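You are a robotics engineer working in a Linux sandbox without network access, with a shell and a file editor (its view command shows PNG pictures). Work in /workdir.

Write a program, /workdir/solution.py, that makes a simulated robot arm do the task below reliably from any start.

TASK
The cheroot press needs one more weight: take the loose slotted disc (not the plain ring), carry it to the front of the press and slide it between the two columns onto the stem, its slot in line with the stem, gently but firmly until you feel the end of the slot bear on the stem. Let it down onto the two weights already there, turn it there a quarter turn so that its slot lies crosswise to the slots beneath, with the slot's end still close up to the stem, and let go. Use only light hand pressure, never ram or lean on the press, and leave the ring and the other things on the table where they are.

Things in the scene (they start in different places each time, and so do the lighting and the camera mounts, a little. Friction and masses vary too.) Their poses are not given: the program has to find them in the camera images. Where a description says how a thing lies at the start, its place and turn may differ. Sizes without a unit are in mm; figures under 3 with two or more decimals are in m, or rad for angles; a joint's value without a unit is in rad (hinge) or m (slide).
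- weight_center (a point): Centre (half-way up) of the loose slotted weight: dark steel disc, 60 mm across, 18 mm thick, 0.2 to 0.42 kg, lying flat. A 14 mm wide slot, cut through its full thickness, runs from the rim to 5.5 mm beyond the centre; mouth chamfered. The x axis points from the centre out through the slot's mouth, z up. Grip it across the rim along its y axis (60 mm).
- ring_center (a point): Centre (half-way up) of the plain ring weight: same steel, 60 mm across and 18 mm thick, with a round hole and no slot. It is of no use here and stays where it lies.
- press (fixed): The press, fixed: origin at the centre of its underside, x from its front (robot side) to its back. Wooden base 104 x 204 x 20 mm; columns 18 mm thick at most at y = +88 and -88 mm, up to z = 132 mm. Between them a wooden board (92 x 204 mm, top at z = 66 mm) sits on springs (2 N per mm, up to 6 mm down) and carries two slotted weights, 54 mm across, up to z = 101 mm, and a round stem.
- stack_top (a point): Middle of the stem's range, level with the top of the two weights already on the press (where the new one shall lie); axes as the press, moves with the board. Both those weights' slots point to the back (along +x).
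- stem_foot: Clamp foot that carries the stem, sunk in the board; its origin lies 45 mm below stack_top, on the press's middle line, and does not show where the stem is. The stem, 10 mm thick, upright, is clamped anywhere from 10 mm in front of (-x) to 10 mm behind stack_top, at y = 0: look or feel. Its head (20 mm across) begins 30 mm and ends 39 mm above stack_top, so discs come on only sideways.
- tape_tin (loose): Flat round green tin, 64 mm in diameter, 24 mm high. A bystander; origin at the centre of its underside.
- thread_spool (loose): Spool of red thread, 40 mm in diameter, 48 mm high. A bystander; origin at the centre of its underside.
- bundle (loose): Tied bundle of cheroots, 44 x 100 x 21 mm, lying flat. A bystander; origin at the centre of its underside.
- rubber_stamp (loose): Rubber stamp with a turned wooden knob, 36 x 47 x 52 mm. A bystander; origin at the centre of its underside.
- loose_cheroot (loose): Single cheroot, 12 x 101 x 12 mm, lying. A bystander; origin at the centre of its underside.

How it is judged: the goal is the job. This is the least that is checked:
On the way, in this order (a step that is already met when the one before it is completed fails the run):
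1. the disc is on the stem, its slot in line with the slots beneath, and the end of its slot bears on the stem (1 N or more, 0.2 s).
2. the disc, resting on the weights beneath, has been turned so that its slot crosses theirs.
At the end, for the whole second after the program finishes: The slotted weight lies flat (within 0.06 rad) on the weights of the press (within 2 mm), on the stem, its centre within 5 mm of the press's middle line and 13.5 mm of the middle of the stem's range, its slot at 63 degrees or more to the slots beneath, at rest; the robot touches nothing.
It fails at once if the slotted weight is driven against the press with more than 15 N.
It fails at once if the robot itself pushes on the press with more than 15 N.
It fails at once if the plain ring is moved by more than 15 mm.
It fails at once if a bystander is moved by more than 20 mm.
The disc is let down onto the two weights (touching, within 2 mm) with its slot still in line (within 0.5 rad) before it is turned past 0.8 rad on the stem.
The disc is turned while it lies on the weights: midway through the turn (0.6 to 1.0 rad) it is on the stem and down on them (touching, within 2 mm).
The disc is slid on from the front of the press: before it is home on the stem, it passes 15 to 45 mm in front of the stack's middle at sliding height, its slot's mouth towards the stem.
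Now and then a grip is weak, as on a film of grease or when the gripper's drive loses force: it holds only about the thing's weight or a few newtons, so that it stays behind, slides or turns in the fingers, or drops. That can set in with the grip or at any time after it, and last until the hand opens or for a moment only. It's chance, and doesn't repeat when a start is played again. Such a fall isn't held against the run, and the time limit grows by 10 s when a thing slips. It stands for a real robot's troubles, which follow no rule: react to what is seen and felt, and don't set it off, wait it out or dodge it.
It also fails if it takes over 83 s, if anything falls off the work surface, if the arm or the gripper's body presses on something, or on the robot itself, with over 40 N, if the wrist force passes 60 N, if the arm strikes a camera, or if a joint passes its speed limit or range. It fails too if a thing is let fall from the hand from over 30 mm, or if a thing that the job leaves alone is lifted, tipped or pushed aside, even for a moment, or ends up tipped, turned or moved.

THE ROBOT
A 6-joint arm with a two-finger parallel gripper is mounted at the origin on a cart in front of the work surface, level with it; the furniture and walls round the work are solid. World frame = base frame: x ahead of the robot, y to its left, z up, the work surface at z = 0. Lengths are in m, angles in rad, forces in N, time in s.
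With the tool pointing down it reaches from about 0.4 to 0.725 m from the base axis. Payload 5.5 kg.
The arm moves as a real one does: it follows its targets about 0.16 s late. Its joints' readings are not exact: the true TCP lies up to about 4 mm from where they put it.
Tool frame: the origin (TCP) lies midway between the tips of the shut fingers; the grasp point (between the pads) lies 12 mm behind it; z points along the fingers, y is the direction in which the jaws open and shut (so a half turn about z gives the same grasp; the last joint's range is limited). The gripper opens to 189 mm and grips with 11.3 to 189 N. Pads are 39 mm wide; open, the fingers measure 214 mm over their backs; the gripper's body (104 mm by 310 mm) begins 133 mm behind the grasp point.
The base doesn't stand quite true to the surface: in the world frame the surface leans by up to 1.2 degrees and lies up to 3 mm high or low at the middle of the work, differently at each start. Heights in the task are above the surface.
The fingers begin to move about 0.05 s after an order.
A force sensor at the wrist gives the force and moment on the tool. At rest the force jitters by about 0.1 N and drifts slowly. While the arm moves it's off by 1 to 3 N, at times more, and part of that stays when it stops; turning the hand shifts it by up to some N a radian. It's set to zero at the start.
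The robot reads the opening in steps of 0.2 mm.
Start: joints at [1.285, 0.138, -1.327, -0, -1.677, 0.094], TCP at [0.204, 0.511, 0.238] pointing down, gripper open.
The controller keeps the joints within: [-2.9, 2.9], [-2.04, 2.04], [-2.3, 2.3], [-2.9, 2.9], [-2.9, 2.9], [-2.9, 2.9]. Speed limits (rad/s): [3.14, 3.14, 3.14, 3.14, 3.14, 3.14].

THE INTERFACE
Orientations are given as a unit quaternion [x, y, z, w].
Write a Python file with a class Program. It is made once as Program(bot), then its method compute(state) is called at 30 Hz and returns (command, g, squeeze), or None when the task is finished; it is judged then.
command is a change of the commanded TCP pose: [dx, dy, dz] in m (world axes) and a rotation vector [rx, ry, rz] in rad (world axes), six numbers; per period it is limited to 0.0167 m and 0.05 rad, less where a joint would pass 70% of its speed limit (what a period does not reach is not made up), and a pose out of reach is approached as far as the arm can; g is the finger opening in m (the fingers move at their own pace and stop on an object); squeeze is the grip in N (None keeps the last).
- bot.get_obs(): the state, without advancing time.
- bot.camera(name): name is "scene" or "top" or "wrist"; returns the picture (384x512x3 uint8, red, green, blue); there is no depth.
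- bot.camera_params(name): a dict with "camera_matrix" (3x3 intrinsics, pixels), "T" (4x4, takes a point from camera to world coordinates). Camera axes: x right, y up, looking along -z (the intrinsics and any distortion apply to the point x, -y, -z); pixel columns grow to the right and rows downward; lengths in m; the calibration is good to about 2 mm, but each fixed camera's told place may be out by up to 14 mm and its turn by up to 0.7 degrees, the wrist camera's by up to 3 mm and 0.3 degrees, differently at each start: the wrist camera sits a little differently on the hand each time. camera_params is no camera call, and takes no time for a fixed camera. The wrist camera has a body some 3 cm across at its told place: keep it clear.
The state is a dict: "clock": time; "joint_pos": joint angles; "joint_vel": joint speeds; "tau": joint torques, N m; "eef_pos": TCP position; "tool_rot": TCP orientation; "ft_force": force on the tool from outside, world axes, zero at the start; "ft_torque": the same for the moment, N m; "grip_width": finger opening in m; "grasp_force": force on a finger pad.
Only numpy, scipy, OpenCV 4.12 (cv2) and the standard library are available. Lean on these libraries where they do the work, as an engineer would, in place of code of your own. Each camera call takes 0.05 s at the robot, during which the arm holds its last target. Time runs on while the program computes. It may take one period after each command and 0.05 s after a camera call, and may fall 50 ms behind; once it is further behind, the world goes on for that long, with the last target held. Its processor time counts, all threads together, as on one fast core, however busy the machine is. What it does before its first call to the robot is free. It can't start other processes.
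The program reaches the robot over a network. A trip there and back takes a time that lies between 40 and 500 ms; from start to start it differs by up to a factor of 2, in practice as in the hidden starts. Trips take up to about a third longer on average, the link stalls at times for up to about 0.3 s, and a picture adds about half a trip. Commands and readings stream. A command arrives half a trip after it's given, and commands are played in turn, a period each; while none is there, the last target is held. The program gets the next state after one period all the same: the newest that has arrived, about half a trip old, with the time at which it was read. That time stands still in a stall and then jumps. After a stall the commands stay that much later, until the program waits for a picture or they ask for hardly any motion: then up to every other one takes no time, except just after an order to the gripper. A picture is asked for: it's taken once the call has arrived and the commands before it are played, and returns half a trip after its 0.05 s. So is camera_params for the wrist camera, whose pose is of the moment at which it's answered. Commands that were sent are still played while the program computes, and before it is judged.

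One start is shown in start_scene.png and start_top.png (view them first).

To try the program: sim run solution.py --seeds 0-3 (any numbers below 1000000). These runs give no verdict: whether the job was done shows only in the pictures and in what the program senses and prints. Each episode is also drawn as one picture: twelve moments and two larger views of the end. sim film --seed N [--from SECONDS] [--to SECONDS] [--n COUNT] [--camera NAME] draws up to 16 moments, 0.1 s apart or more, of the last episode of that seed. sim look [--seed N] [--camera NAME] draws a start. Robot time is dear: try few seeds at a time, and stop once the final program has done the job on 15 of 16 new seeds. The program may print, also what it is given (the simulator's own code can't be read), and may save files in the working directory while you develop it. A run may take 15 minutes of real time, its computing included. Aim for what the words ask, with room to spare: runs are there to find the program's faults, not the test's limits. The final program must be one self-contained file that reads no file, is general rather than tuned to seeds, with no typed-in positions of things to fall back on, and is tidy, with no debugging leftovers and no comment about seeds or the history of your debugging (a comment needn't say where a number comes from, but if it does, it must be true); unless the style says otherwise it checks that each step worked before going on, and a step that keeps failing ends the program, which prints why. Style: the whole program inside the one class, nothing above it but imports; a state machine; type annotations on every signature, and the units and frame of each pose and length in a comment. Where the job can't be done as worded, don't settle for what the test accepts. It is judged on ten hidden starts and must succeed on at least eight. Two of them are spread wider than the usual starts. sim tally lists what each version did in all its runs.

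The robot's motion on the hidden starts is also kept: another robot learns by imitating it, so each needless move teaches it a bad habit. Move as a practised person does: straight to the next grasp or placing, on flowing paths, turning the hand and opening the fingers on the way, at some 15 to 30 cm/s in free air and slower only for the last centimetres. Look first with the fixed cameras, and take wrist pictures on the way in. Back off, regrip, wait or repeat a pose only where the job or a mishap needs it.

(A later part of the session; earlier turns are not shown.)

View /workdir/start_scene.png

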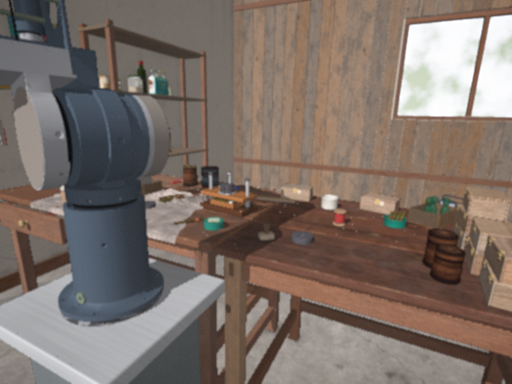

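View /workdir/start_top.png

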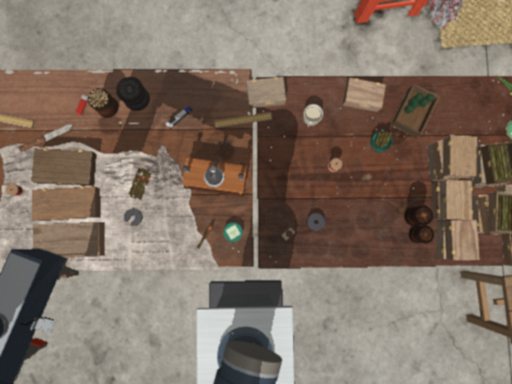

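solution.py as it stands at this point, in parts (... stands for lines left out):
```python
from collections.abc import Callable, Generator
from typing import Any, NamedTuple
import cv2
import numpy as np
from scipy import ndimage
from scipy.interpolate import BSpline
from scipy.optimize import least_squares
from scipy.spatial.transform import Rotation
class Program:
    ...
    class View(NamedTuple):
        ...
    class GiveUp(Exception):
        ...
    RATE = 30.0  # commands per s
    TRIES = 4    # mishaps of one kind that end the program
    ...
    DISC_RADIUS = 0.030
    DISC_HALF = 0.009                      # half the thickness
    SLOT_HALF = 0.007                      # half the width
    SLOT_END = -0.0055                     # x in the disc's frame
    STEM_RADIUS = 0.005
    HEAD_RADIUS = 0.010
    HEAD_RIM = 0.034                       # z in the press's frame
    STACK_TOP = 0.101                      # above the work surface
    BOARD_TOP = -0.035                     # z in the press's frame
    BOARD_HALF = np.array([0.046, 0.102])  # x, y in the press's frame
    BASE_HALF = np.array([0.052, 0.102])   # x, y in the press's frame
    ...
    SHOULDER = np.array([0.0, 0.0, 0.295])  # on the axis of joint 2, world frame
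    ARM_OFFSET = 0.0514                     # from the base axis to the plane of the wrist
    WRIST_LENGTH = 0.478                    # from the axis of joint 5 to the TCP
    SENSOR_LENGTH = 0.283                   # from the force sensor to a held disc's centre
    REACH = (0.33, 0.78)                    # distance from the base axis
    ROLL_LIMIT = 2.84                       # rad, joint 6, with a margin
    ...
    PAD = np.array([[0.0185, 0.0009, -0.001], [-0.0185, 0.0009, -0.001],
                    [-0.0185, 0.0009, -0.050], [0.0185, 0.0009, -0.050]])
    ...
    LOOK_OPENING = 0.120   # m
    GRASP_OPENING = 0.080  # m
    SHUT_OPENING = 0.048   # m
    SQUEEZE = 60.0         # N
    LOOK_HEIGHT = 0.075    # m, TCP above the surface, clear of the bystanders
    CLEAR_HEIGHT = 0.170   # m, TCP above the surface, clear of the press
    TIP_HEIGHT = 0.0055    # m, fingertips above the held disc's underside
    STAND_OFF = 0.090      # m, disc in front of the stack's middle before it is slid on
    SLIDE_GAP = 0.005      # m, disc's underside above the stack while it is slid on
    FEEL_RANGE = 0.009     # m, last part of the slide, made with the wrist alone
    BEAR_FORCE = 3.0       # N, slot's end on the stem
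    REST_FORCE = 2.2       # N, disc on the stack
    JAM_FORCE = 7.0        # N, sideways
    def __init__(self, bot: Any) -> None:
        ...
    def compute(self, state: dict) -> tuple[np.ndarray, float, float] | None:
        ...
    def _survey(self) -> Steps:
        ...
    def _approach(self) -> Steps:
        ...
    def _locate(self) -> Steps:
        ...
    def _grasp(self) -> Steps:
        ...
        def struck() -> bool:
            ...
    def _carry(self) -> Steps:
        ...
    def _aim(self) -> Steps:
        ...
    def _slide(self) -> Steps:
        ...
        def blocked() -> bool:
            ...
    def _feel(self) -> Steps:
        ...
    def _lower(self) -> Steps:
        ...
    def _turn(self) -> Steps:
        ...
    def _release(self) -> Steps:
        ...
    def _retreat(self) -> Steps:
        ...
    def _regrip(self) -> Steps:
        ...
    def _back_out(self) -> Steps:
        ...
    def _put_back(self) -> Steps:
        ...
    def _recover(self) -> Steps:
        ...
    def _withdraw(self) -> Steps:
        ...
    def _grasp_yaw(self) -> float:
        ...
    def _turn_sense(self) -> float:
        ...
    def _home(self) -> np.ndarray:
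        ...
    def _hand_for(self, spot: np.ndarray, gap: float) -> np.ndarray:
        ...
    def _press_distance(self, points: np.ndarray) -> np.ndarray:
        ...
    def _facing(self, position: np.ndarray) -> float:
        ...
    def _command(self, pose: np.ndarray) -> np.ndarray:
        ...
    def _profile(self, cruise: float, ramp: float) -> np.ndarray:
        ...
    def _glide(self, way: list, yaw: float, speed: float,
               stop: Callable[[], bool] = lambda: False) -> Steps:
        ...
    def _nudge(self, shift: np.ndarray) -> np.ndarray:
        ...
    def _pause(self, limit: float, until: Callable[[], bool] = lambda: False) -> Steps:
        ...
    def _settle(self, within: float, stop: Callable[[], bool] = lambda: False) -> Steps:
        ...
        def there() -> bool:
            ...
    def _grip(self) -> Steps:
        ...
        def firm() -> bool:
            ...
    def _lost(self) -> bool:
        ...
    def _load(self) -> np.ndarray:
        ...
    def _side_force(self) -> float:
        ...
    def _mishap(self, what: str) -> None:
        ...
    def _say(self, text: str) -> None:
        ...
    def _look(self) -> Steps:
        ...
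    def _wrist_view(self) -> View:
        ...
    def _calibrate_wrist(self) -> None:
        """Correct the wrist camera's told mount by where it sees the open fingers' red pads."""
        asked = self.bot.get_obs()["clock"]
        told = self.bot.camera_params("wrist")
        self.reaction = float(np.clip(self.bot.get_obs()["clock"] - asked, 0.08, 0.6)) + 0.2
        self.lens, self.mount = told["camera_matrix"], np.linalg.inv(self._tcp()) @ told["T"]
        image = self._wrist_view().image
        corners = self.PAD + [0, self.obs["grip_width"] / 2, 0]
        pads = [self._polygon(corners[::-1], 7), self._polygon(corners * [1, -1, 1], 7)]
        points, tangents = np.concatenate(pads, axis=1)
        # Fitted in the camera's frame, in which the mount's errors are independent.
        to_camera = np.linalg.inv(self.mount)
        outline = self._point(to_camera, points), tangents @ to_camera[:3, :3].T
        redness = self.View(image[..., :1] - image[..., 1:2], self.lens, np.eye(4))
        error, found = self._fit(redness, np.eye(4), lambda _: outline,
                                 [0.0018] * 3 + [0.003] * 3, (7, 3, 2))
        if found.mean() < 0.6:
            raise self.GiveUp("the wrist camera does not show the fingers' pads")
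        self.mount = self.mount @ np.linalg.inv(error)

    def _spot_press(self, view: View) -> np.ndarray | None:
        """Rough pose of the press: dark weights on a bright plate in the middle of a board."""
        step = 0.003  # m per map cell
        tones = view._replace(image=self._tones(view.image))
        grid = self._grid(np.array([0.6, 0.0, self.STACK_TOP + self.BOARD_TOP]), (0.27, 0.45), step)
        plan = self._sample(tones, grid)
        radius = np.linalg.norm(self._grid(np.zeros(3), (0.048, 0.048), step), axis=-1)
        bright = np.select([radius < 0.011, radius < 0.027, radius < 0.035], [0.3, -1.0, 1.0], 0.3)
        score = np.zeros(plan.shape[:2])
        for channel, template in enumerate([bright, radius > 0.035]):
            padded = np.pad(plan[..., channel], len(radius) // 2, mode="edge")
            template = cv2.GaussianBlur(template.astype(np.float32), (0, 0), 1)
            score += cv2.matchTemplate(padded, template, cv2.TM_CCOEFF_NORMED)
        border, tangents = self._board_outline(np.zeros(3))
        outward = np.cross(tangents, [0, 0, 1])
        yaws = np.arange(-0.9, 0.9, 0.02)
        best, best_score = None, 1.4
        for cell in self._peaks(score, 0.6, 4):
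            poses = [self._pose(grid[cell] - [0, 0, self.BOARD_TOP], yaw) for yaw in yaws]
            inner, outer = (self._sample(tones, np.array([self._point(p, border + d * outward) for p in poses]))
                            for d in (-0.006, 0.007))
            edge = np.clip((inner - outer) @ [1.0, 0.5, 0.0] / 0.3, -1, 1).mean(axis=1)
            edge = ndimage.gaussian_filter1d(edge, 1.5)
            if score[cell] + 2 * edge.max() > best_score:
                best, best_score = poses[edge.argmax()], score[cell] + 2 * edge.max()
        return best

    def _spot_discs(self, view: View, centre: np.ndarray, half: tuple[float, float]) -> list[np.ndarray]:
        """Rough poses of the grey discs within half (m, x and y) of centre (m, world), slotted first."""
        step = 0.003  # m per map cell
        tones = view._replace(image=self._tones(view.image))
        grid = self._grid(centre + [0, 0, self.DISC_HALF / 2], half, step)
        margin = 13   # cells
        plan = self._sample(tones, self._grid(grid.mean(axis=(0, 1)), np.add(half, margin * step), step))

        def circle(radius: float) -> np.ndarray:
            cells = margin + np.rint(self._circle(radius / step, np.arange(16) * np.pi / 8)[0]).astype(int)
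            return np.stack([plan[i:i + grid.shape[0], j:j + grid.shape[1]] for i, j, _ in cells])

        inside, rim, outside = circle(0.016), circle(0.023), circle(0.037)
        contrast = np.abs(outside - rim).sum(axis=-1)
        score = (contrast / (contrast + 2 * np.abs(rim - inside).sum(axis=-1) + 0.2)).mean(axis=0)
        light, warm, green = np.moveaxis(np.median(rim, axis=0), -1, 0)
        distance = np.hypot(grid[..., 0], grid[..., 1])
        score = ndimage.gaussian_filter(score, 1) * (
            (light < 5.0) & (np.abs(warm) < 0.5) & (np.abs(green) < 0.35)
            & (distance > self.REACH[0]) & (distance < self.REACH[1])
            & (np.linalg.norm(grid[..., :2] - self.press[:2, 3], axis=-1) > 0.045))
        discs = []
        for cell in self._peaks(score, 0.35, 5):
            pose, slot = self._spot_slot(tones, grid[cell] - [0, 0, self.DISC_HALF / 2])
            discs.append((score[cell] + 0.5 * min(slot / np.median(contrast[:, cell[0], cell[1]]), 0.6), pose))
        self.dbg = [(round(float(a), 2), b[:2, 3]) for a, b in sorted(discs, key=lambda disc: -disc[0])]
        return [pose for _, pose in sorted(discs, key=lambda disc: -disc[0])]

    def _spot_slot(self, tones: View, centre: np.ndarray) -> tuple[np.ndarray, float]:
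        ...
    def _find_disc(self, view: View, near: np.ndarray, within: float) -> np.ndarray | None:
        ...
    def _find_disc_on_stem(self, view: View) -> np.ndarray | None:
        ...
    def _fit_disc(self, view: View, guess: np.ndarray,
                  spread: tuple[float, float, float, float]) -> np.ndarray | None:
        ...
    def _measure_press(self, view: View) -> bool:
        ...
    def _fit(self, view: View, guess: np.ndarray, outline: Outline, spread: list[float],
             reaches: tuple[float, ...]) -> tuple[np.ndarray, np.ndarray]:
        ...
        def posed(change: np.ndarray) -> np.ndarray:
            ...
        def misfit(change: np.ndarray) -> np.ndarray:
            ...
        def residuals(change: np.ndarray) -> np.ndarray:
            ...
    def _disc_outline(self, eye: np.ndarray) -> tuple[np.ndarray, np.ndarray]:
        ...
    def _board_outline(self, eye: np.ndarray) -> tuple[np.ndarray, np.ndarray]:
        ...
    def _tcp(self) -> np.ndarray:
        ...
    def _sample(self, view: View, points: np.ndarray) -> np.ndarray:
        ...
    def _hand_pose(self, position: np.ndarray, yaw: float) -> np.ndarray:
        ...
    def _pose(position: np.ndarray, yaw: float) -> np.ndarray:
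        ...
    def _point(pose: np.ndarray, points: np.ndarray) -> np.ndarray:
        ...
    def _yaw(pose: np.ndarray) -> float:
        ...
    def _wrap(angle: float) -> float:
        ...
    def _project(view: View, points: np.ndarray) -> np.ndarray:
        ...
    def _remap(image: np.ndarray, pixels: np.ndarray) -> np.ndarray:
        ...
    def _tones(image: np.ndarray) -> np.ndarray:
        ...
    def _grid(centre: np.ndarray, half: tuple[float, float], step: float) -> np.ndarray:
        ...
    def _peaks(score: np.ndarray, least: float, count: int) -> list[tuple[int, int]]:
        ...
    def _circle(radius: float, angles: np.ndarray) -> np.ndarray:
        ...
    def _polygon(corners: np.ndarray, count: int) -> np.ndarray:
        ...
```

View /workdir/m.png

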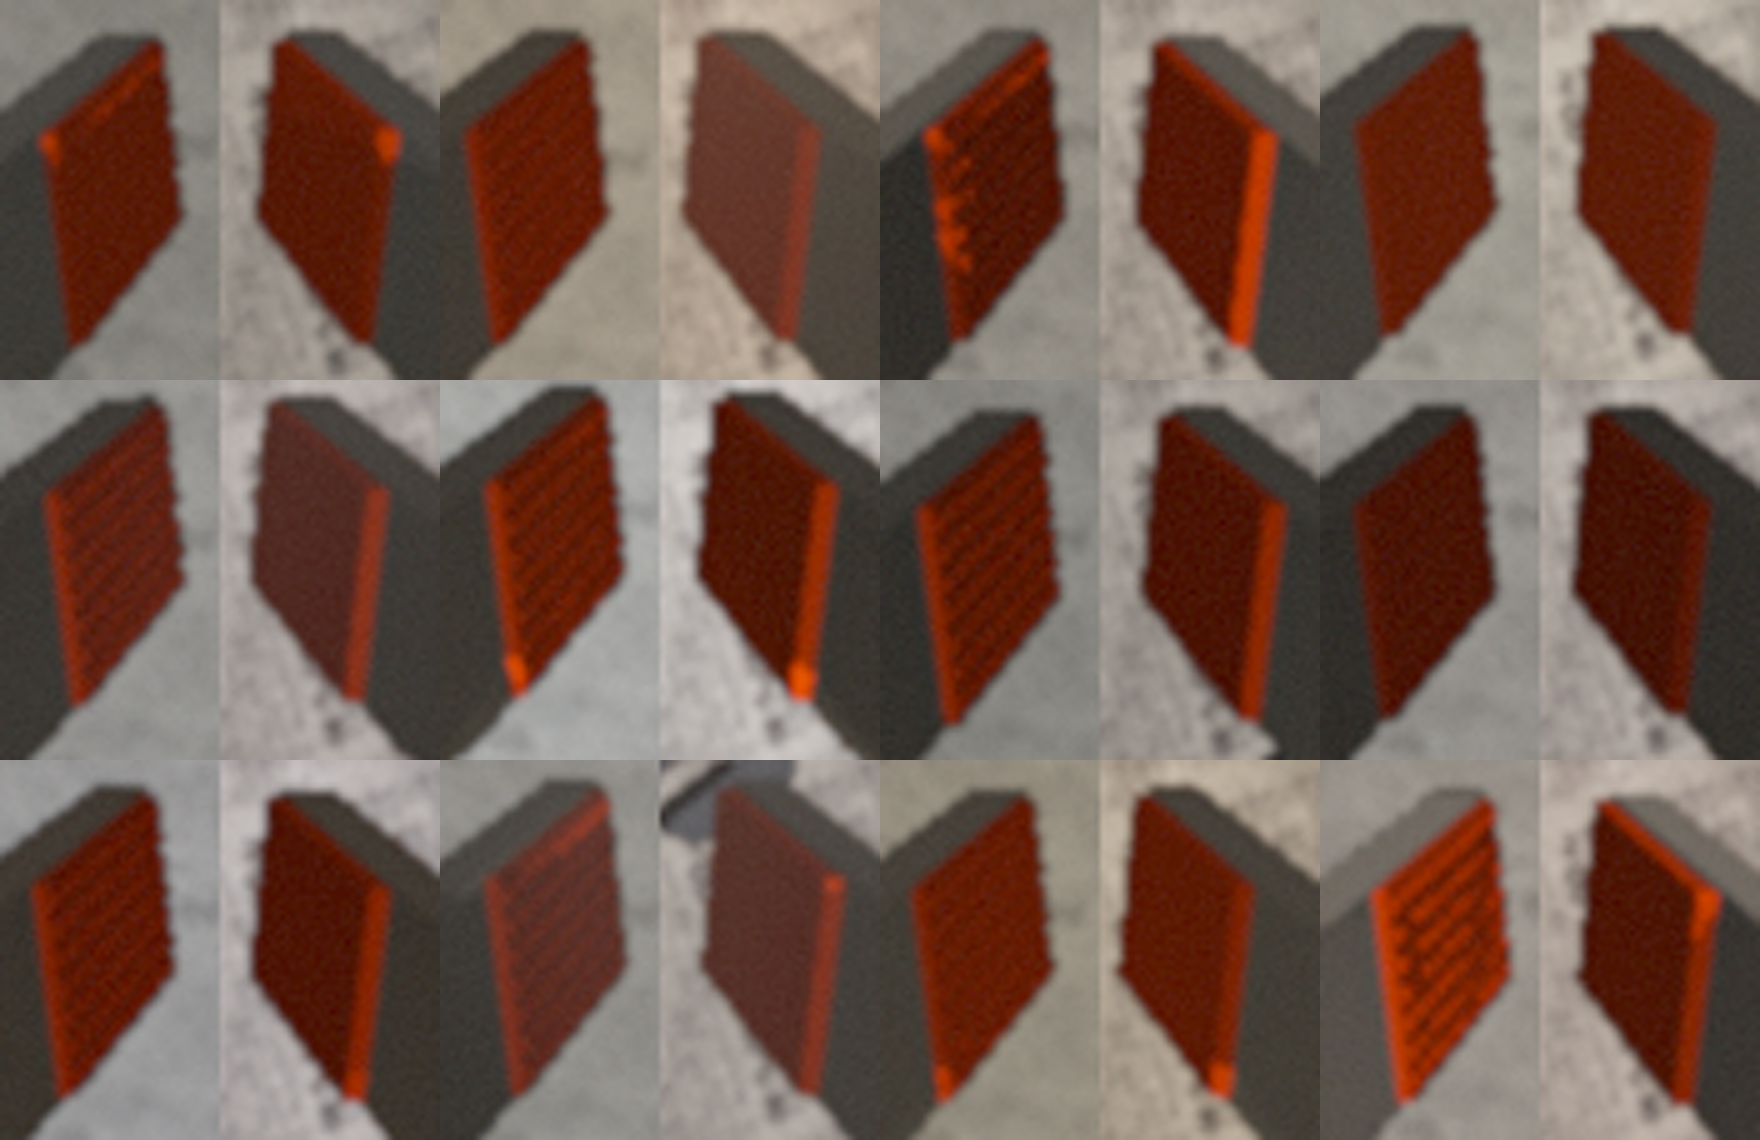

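```bash
cd /workdir; sed -i 's/pads = \[self._polygon(corners\[::-1\], 7), self._polygon(corners \* \[1, -1, 1\], 7)\]/pads = [self._polygon(corners, 7), self._polygon(corners[::-1] * [1, -1, 1], 7)]/' solution.py; rm m.png; python3 off.py
```

View /workdir/m.png

```text
[-0.0002 -0.0008  0.0008 -0.0012  0.0002 -0.0021 -0.0001 -0.0003  0.0008] [0.0012 0.001  0.0012 0.0014 0.0009 0.0018 0.0014 0.0012 0.0012] [0.003  0.0027 0.003  0.0044 0.0018 0.0056 0.0033 0.0029 0.0031] [-0.08 -0.01 -0.04  0.03  0.12  0.02  0.    0.    0.19 -0.02 -0.26 -0.22 -0.28  0.03  0.14  0.17] 0.21125565340212127
0 0.14 [ 0.645 -0.054] -0.26 -1.05 [(0.98, array([ 0.523, -0.252])), (0.83, array([0.502, 0.024])), (0.78, array([0.628, 0.246]))]
1 0.10 [0.672 0.165] 0.22 -2.62 [(0.9, array([0.454, 0.33 ])), (0.82, array([ 0.445, -0.192])), (0.79, array([0.346, 0.051]))]
2 0.10 [0.585 0.006] -0.18 0.73 [(0.9, array([0.511, 0.39 ])), (0.83, array([ 0.496, -0.246])), (0.79, array([0.403, 0.048]))]
3 0.11 [0.546 0.048] 0.04 1.26 [(0.99, array([ 0.574, -0.327])), (0.8, array([0.403, 0.072])), (0.77, array([0.469, 0.321]))]
4 0.10 [ 0.555 -0.033] -0.18 -2.93 [(1.0, array([ 0.457, -0.279])), (0.81, array([0.382, 0.081])), (0.76, array([0.463, 0.336]))]
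5 0.10 [0.627 0.129] -0.1 0.99 [(0.94, array([ 0.385, -0.297])), (0.81, array([0.385, 0.087])), (0.71, array([0.475, 0.291]))]
6 0.10 [0.582 0.108] -0.08 2.67 [(0.88, array([0.418, 0.264])), (0.78, array([0.454, 0.162])), (0.77, array([ 0.46 , -0.198]))]
7 0.10 [0.642 0.09 ] -0.14 -0.42 [(0.89, array([0.514, 0.249])), (0.8, array([ 0.469, -0.24 ])), (0.8, array([0.379, 0.048]))]
8 0.10 [0.6   0.078] 0.18 -1.73 [(0.95, array([ 0.418, -0.345])), (0.79, array([0.376, 0.072])), (0.79, array([0.643, 0.366]))]
9 0.10 [ 0.714 -0.06 ] 0.14 -2.98 [(0.91, array([0.379, 0.399])), (0.82, array([0.427, 0.033])), (0.81, array([0.403, 0.03 ]))]
10 0.10 [ 0.603 -0.009] -0.16 -2.57 [(0.98, array([ 0.4, -0.3])), (0.79, array([0.391, 0.084])), (0.76, array([0.658, 0.381]))]
11 0.10 [ 0.498 -0.015] -0.26 -1.31 [(0.99, array([ 0.373, -0.243])), (0.81, array([0.409, 0.27 ])), (0.8, array([0.355, 0.069]))]
12 0.10 [0.603 0.075] -0.2 -1.2 [(0.88, array([0.529, 0.345])), (0.8, array([0.415, 0.069])), (0.8, array([ 0.448, -0.192]))]
13 0.10 [0.546 0.033] -0.12 0.58 [(0.99, array([ 0.493, -0.198])), (0.77, array([0.436, 0.501])), (0.75, array([0.535, 0.249]))]
14 0.10 [ 0.672 -0.042] 0.18 2.51 [(0.9, array([0.553, 0.39 ])), (0.82, array([ 0.466, -0.222])), (0.81, array([0.382, 0.018]))]
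15 0.10 [0.636 0.051] -0.24 -2.2 [(0.99, array([ 0.382, -0.282])), (0.83, array([0.373, 0.072])), (0.77, array([0.667, 0.285]))]
16 0.10 [ 0.666 -0.108] -0.08 -2.83 [(0.89, array([0.526, 0.348])), (0.81, array([0.454, 0.066])), (0.79, array([ 0.433, -0.216]))]
17 0.10 [0.699 0.   ] -0.06 -1.31 [(0.89, array([0.562, 0.309])), (0.81, array([ 0.451, -0.267])), (0.79, array([ 0.421, -0.012]))]
18 0.10 [ 0.522 -0.042] -0.22 2.25 [(0.92, array([0.4  , 0.309])), (0.81, array([ 0.46 , -0.018])), (0.8, array([ 0.409, -0.018]))]
19 0.10 [0.609 0.072] -0.2 1.68 [(0.87, array([0.382, 0.258])), (0.79, array([ 0.478, -0.225])), (0.69, array([0.433, 0.528]))]
20 0.10 [0.426 0.261] -0.9 0.05 [(0.93, array([0.661, 0.09 ])), (0.79, array([0.664, 0.303])), (0.78, array([0.637, 0.276]))]
21 0.10 [ 0.51  -0.024] -0.24 -1.26 [(0.98, array([ 0.475, -0.267])), (0.78, array([0.505, 0.186])), (0.74, array([0.424, 0.312]))]
22 0.10 [0.678 0.039] 0.06 0.37 [(0.83, array([0.433, 0.219])), (0.82, array([0.403, 0.069])), (0.81, array([ 0.481, -0.21 ]))]
23 0.10 [ 0.684 -0.036] -0.22 2.46 [(0.93, array([0.583, 0.354])), (0.81, array([ 0.475, -0.258])), (0.76, array([0.616, 0.363]))]
24 0.10 [ 0.63  -0.081] 0.0 0.63 [(0.94, array([ 0.46 , -0.231])), (0.8, array([0.565, 0.096])), (0.76, array([0.499, 0.33 ]))]
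25 0.10 [ 0.6   -0.015] -0.08 -0.68 [(0.95, array([ 0.352, -0.255])), (0.79, array([0.364, 0.099])), (0.75, array([0.439, 0.348]))]
26 0.10 [ 0.564 -0.09 ] 0.1 0.68 [(0.86, array([0.415, 0.21 ])), (0.82, array([ 0.454, -0.204])), (0.77, array([0.664, 0.387]))]
27 0.10 [ 0.639 -0.027] -0.12 3.14 [(0.92, array([0.469, 0.411])), (0.81, array([ 0.445, -0.222])), (0.79, array([0.415, 0.072]))]
28 0.10 [0.648 0.087] -0.22 -2.41 [(0.97, array([ 0.358, -0.249])), (0.81, array([0.448, 0.069])), (0.81, array([0.445, 0.042]))]
29 0.10 [0.582 0.135] -0.16 2.83 [(0.99, array([ 0.436, -0.204])), (0.79, array([0.349, 0.021])), (0.75, array([0.469, 0.354]))]
30 0.10 [0.645 0.051] 0.02 -1.73 [(0.96, array([ 0.436, -0.306])), (0.79, array([0.523, 0.318])), (0.79, array([0.391, 0.03 ]))]
31 0.10 [ 0.654 -0.012] -0.02 -2.15 [(0.85, array([0.499, 0.282])), (0.8, array([0.412, 0.021])), (0.79, array([ 0.406, -0.234]))]
32 0.10 [0.627 0.051] -0.1 -3.09 [(0.99, array([ 0.502, -0.312])), (0.81, array([0.382, 0.075])), (0.76, array([0.478, 0.324]))]
33 0.11 [ 0.57  -0.054] -0.12 0.79 [(1.0, array([ 0.439, -0.195])), (0.82, array([0.43 , 0.024])), (0.71, array([0.436, 0.279]))]
34 0.10 [0.588 0.171] 0.08 2.2 [(0.82, array([0.376, 0.087])), (0.8, array([0.511, 0.333])), (0.79, array([ 0.469, -0.222]))]
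35 0.11 [ 0.555 -0.006] 0.2 -0.26 [(0.93, array([0.397, 0.399])), (0.81, array([0.382, 0.   ])), (0.8, array([ 0.445, -0.237]))]
36 0.10 [ 0.51  -0.081] -0.06 0.21 [(0.83, array([0.499, 0.228])), (0.83, array([0.382, 0.051])), (0.8, array([ 0.424, -0.267]))]
37 0.10 [ 0.57  -0.006] 0.08 2.88 [(0.97, array([ 0.511, -0.246])), (0.82, array([0.406, 0.021])), (0.77, array([ 0.439, -0.012]))]
38 0.10 [ 0.57  -0.009] 0.06 1.94 [(0.86, array([0.457, 0.375])), (0.8, array([ 0.43 , -0.237])), (0.78, array([0.37 , 0.051]))]
39 0.11 [0.645 0.129] -0.08 -2.04 [(0.86, array([0.415, 0.381])), (0.81, array([ 0.49 , -0.303])), (0.78, array([0.421, 0.012]))]
top [0.508 0.39  0.009] [ 0.573 -0.003  0.101] -0.1999999999999994
Traceback (most recent call last):
  File "/workdir/off.py", line 37, in <module>
    e=P._find_disc(v,d[:3,3],.05);print(p['tag'],e[:3,3],P._yaw(e),e[:2,2],P.dbg2,P.dbg,time.time()-t);ims.append(draw(P,p['im']))
                                                 ~^^^^^^
TypeError: 'NoneType' object is not subscriptable
```

```text
The path /workdir/m.png does not exist. Please provide a valid path.
```

```bash
cd /workdir; python3 - <<'E'
s=open('solution.py').read()
a=s.index("        inside, rim, outside = circle");b=s.index("        distance = np.hypot(grid")
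s=s[:a]+'''        inside, outside = circle(0.021), circle(0.037)
        colour = np.median(inside, axis=0)
        mottle = np.sort(np.abs(inside - colour).sum(axis=-1), axis=0)[:11].mean(axis=0)
        contrast = np.sort(np.abs(outside - colour).sum(axis=-1), axis=0)[:8].mean(axis=0)
        light, warm, green = np.moveaxis(colour, -1, 0)
'''+s[b:]
s=s.replace("score = ndimage.gaussian_filter(score, 1) * (","score = ndimage.gaussian_filter(contrast / (mottle + 0.06), 1) * (")
s=s.replace("self._peaks(score, 0.35, 5)","self._peaks(score, 1.2, 5)")
s=s.replace("score[cell] + 0.5 * min(slot / np.median(contrast[:, cell[0], cell[1]]), 0.6)","min(score[cell], 4.0) * min(0.2 + slot / contrast[cell], 0.7)")
s=s.replace("self._peaks(score, 0.6, 4)","self._peaks(score, 0.6, 10)")
s=s.replace("""            edge = ndimage.gaussian_filter1d(edge, 1.5)
""","""            edge = ndimage.gaussian_filter1d(edge, 1.5) * (np.median(inner[..., 1], axis=1) > 0.7)
""")
open('solution.py','w').write(s)
s=open('off.py').read()
s=s.replace("e=P._find_disc(v,d[:3,3],.05);","e=P._find_disc(v,d[:3,3],.05);print(P.dbg,getattr(P,'dbg2',0));")
open('off.py','w').write(s)
E
python3 off.py
```

```text
[-0.0002 -0.0008  0.0008 -0.0012  0.0002 -0.0021 -0.0001 -0.0003  0.0008] [0.0012 0.001  0.0012 0.0014 0.0009 0.0018 0.0014 0.0012 0.0012] [0.003  0.0027 0.003  0.0044 0.0018 0.0056 0.0033 0.0029 0.0031] [-0.08 -0.01 -0.04  0.03  0.12  0.02  0.    0.    0.19 -0.02 -0.26 -0.22 -0.28  0.03  0.14  0.17] 0.21125565340212127
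0 0.13 [ 0.645 -0.054] -0.26 -1.05 [(2.8, array([ 0.523, -0.252])), (1.64, array([0.508, 0.297])), (1.44, array([0.67 , 0.345]))]
1 0.12 [0.672 0.165] 0.22 -2.62 [(2.8, array([0.454, 0.33 ])), (1.84, array([0.703, 0.318])), (1.24, array([ 0.445, -0.192]))]
2 0.12 [0.585 0.006] -0.18 0.63 [(2.8, array([0.511, 0.393])), (1.81, array([0.685, 0.279])), (1.42, array([ 0.496, -0.246]))]
3 0.12 [0.546 0.048] 0.04 1.26 [(2.8, array([ 0.574, -0.327])), (2.45, array([0.376, 0.489])), (1.64, array([0.469, 0.321]))]
4 0.12 [ 0.555 -0.033] -0.18 -2.93 [(2.8, array([ 0.457, -0.279])), (1.78, array([0.463, 0.336])), (1.45, array([0.598, 0.258]))]
5 0.12 [0.627 0.129] -0.1 1.1 [(2.8, array([ 0.388, -0.294])), (1.74, array([0.475, 0.291])), (1.54, array([0.322, 0.561]))]
6 0.12 [0.582 0.108] -0.08 2.67 [(2.8, array([0.418, 0.264])), (1.5, array([0.673, 0.366])), (1.46, array([0.706, 0.303]))]
7 0.12 [0.642 0.09 ] -0.14 -0.42 [(2.8, array([0.514, 0.249])), (1.55, array([ 0.466, -0.24 ])), (1.52, array([0.655, 0.288]))]
8 0.12 [0.6   0.078] 0.18 -1.73 [(2.8, array([ 0.418, -0.345])), (1.61, array([0.673, 0.309])), (1.49, array([0.448, 0.3  ]))]
9 0.12 [ 0.714 -0.06 ] 0.14 -2.78 [(2.8, array([0.379, 0.402])), (1.53, array([0.343, 0.555])), (1.4, array([ 0.457, -0.216]))]
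10 0.12 [ 0.603 -0.009] -0.16 -2.57 [(2.8, array([ 0.4, -0.3])), (1.71, array([0.457, 0.333])), (1.32, array([0.685, 0.306]))]
11 0.12 [ 0.498 -0.015] -0.26 -1.31 [(2.8, array([ 0.373, -0.243])), (1.83, array([0.409, 0.27 ])), (1.07, array([0.67 , 0.276]))]
12 0.12 [0.603 0.075] -0.2 -1.2 [(2.8, array([0.529, 0.345])), (1.9, array([0.376, 0.561])), (1.25, array([ 0.448, -0.192]))]
13 0.12 [0.546 0.033] -0.12 0.58 [(2.8, array([ 0.493, -0.198])), (1.58, array([0.535, 0.249])), (1.51, array([0.442, 0.516]))]
14 0.12 [ 0.672 -0.042] 0.18 2.51 [(2.8, array([0.553, 0.39 ])), (1.37, array([ 0.466, -0.222])), (1.29, array([0.625, 0.363]))]
15 0.12 [0.636 0.051] -0.24 -2.2 [(2.8, array([ 0.382, -0.282])), (1.96, array([0.685, 0.276])), (1.53, array([0.472, 0.321]))]
16 0.12 [ 0.666 -0.108] -0.08 -2.83 [(2.8, array([0.526, 0.348])), (1.68, array([0.682, 0.363])), (1.48, array([0.34 , 0.558]))]
17 0.12 [0.699 0.   ] -0.06 -1.31 [(2.8, array([0.562, 0.309])), (1.58, array([ 0.451, -0.267])), (1.34, array([0.382, 0.141]))]
18 0.12 [ 0.522 -0.042] -0.22 2.25 [(2.8, array([0.4  , 0.309])), (1.44, array([0.67 , 0.339])), (1.35, array([ 0.43 , -0.279]))]
19 0.12 [0.609 0.072] -0.2 1.68 [(2.8, array([0.382, 0.258])), (1.3, array([0.319, 0.561])), (1.3, array([0.661, 0.372]))]
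20 0.12 [0.648 0.084] 0.02 1.05 [(2.8, array([0.427, 0.273])), (1.83, array([0.682, 0.3  ])), (1.31, array([ 0.463, -0.297]))]
21 0.12 [ 0.51  -0.024] -0.24 -1.26 [(2.8, array([ 0.475, -0.267])), (2.03, array([0.67 , 0.288])), (1.65, array([0.424, 0.312]))]
22 0.12 [0.678 0.039] 0.06 0.37 [(2.8, array([0.433, 0.219])), (1.33, array([0.322, 0.561])), (1.31, array([0.664, 0.357]))]
23 0.12 [ 0.684 -0.036] -0.22 2.46 [(2.8, array([0.583, 0.354])), (1.44, array([ 0.475, -0.258])), (1.09, array([0.7  , 0.309]))]
24 0.12 [ 0.63  -0.081] 0.0 0.63 [(2.8, array([ 0.46 , -0.231])), (1.73, array([0.499, 0.33 ])), (1.25, array([0.343, 0.561]))]
25 0.12 [ 0.6   -0.015] -0.08 -0.79 [(2.8, array([ 0.355, -0.255])), (1.5, array([0.439, 0.348])), (1.28, array([0.697, 0.309]))]
26 0.12 [ 0.564 -0.09 ] 0.1 0.68 [(2.8, array([0.415, 0.21 ])), (2.07, array([0.364, 0.501])), (1.79, array([0.676, 0.285]))]
27 0.12 [ 0.639 -0.027] -0.12 3.14 [(2.8, array([0.469, 0.411])), (1.43, array([ 0.448, -0.222])), (1.2, array([0.706, 0.291]))]
28 0.12 [0.648 0.087] -0.22 -2.41 [(2.8, array([ 0.358, -0.249])), (1.57, array([0.628, 0.273])), (1.35, array([0.505, 0.333]))]
29 0.13 [0.582 0.135] -0.16 2.83 [(2.8, array([ 0.436, -0.204])), (2.1, array([0.667, 0.276])), (1.48, array([0.469, 0.354]))]
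30 0.12 [0.645 0.051] 0.02 -1.73 [(2.8, array([ 0.436, -0.306])), (1.95, array([0.523, 0.318])), (1.55, array([0.592, 0.39 ]))]
31 0.12 [ 0.654 -0.012] -0.02 -2.25 [(2.8, array([0.499, 0.279])), (1.98, array([0.688, 0.288])), (1.29, array([0.661, 0.372]))]
32 0.12 [0.627 0.051] -0.1 -3.09 [(2.8, array([ 0.502, -0.312])), (2.48, array([0.646, 0.27 ])), (1.86, array([0.649, 0.372]))]
33 0.15 [ 0.57  -0.054] -0.12 0.79 [(2.8, array([ 0.439, -0.195])), (1.89, array([0.661, 0.267])), (1.58, array([0.436, 0.279]))]
34 0.12 [0.588 0.171] 0.08 -1.36 [(2.77, array([0.514, 0.333])), (1.32, array([0.667, 0.264])), (1.26, array([ 0.469, -0.222]))]
35 0.12 [ 0.555 -0.006] 0.2 -0.26 [(2.8, array([0.397, 0.399])), (1.48, array([ 0.445, -0.237])), (1.46, array([0.676, 0.294]))]
36 0.12 [ 0.51  -0.081] -0.06 0.0 [(2.8, array([0.499, 0.231])), (1.81, array([0.313, 0.558])), (1.62, array([0.658, 0.36 ]))]
37 0.12 [ 0.57  -0.006] 0.08 2.88 [(2.8, array([ 0.511, -0.246])), (1.77, array([0.673, 0.375])), (1.54, array([0.46 , 0.348]))]
38 0.12 [ 0.57  -0.009] 0.06 1.94 [(2.8, array([0.457, 0.375])), (1.43, array([ 0.43 , -0.237])), (1.27, array([0.676, 0.27 ]))]
39 0.12 [0.645 0.129] -0.08 -2.04 [(2.8, array([0.415, 0.381])), (1.8, array([0.691, 0.27 ])), (1.32, array([ 0.49 , -0.303]))]
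top [0.508 0.39  0.009] [ 0.573 -0.003  0.101] -0.1999999999999994
[(2.8, array([0.496, 0.381]))] (np.float64(0.9791666666666666), np.float64(0.3))
Traceback (most recent call last):
  File "/workdir/off.py", line 37, in <module>
    e=P._find_disc(v,d[:3,3],.05);print(P.dbg,getattr(P,'dbg2',0));print(p['tag'],e[:3,3],P._yaw(e),e[:2,2],P.dbg2,P.dbg,time.time()-t);ims.append(draw(P,p['im']))
                                                                                  ~^^^^^^
TypeError: 'NoneType' object is not subscriptable
```

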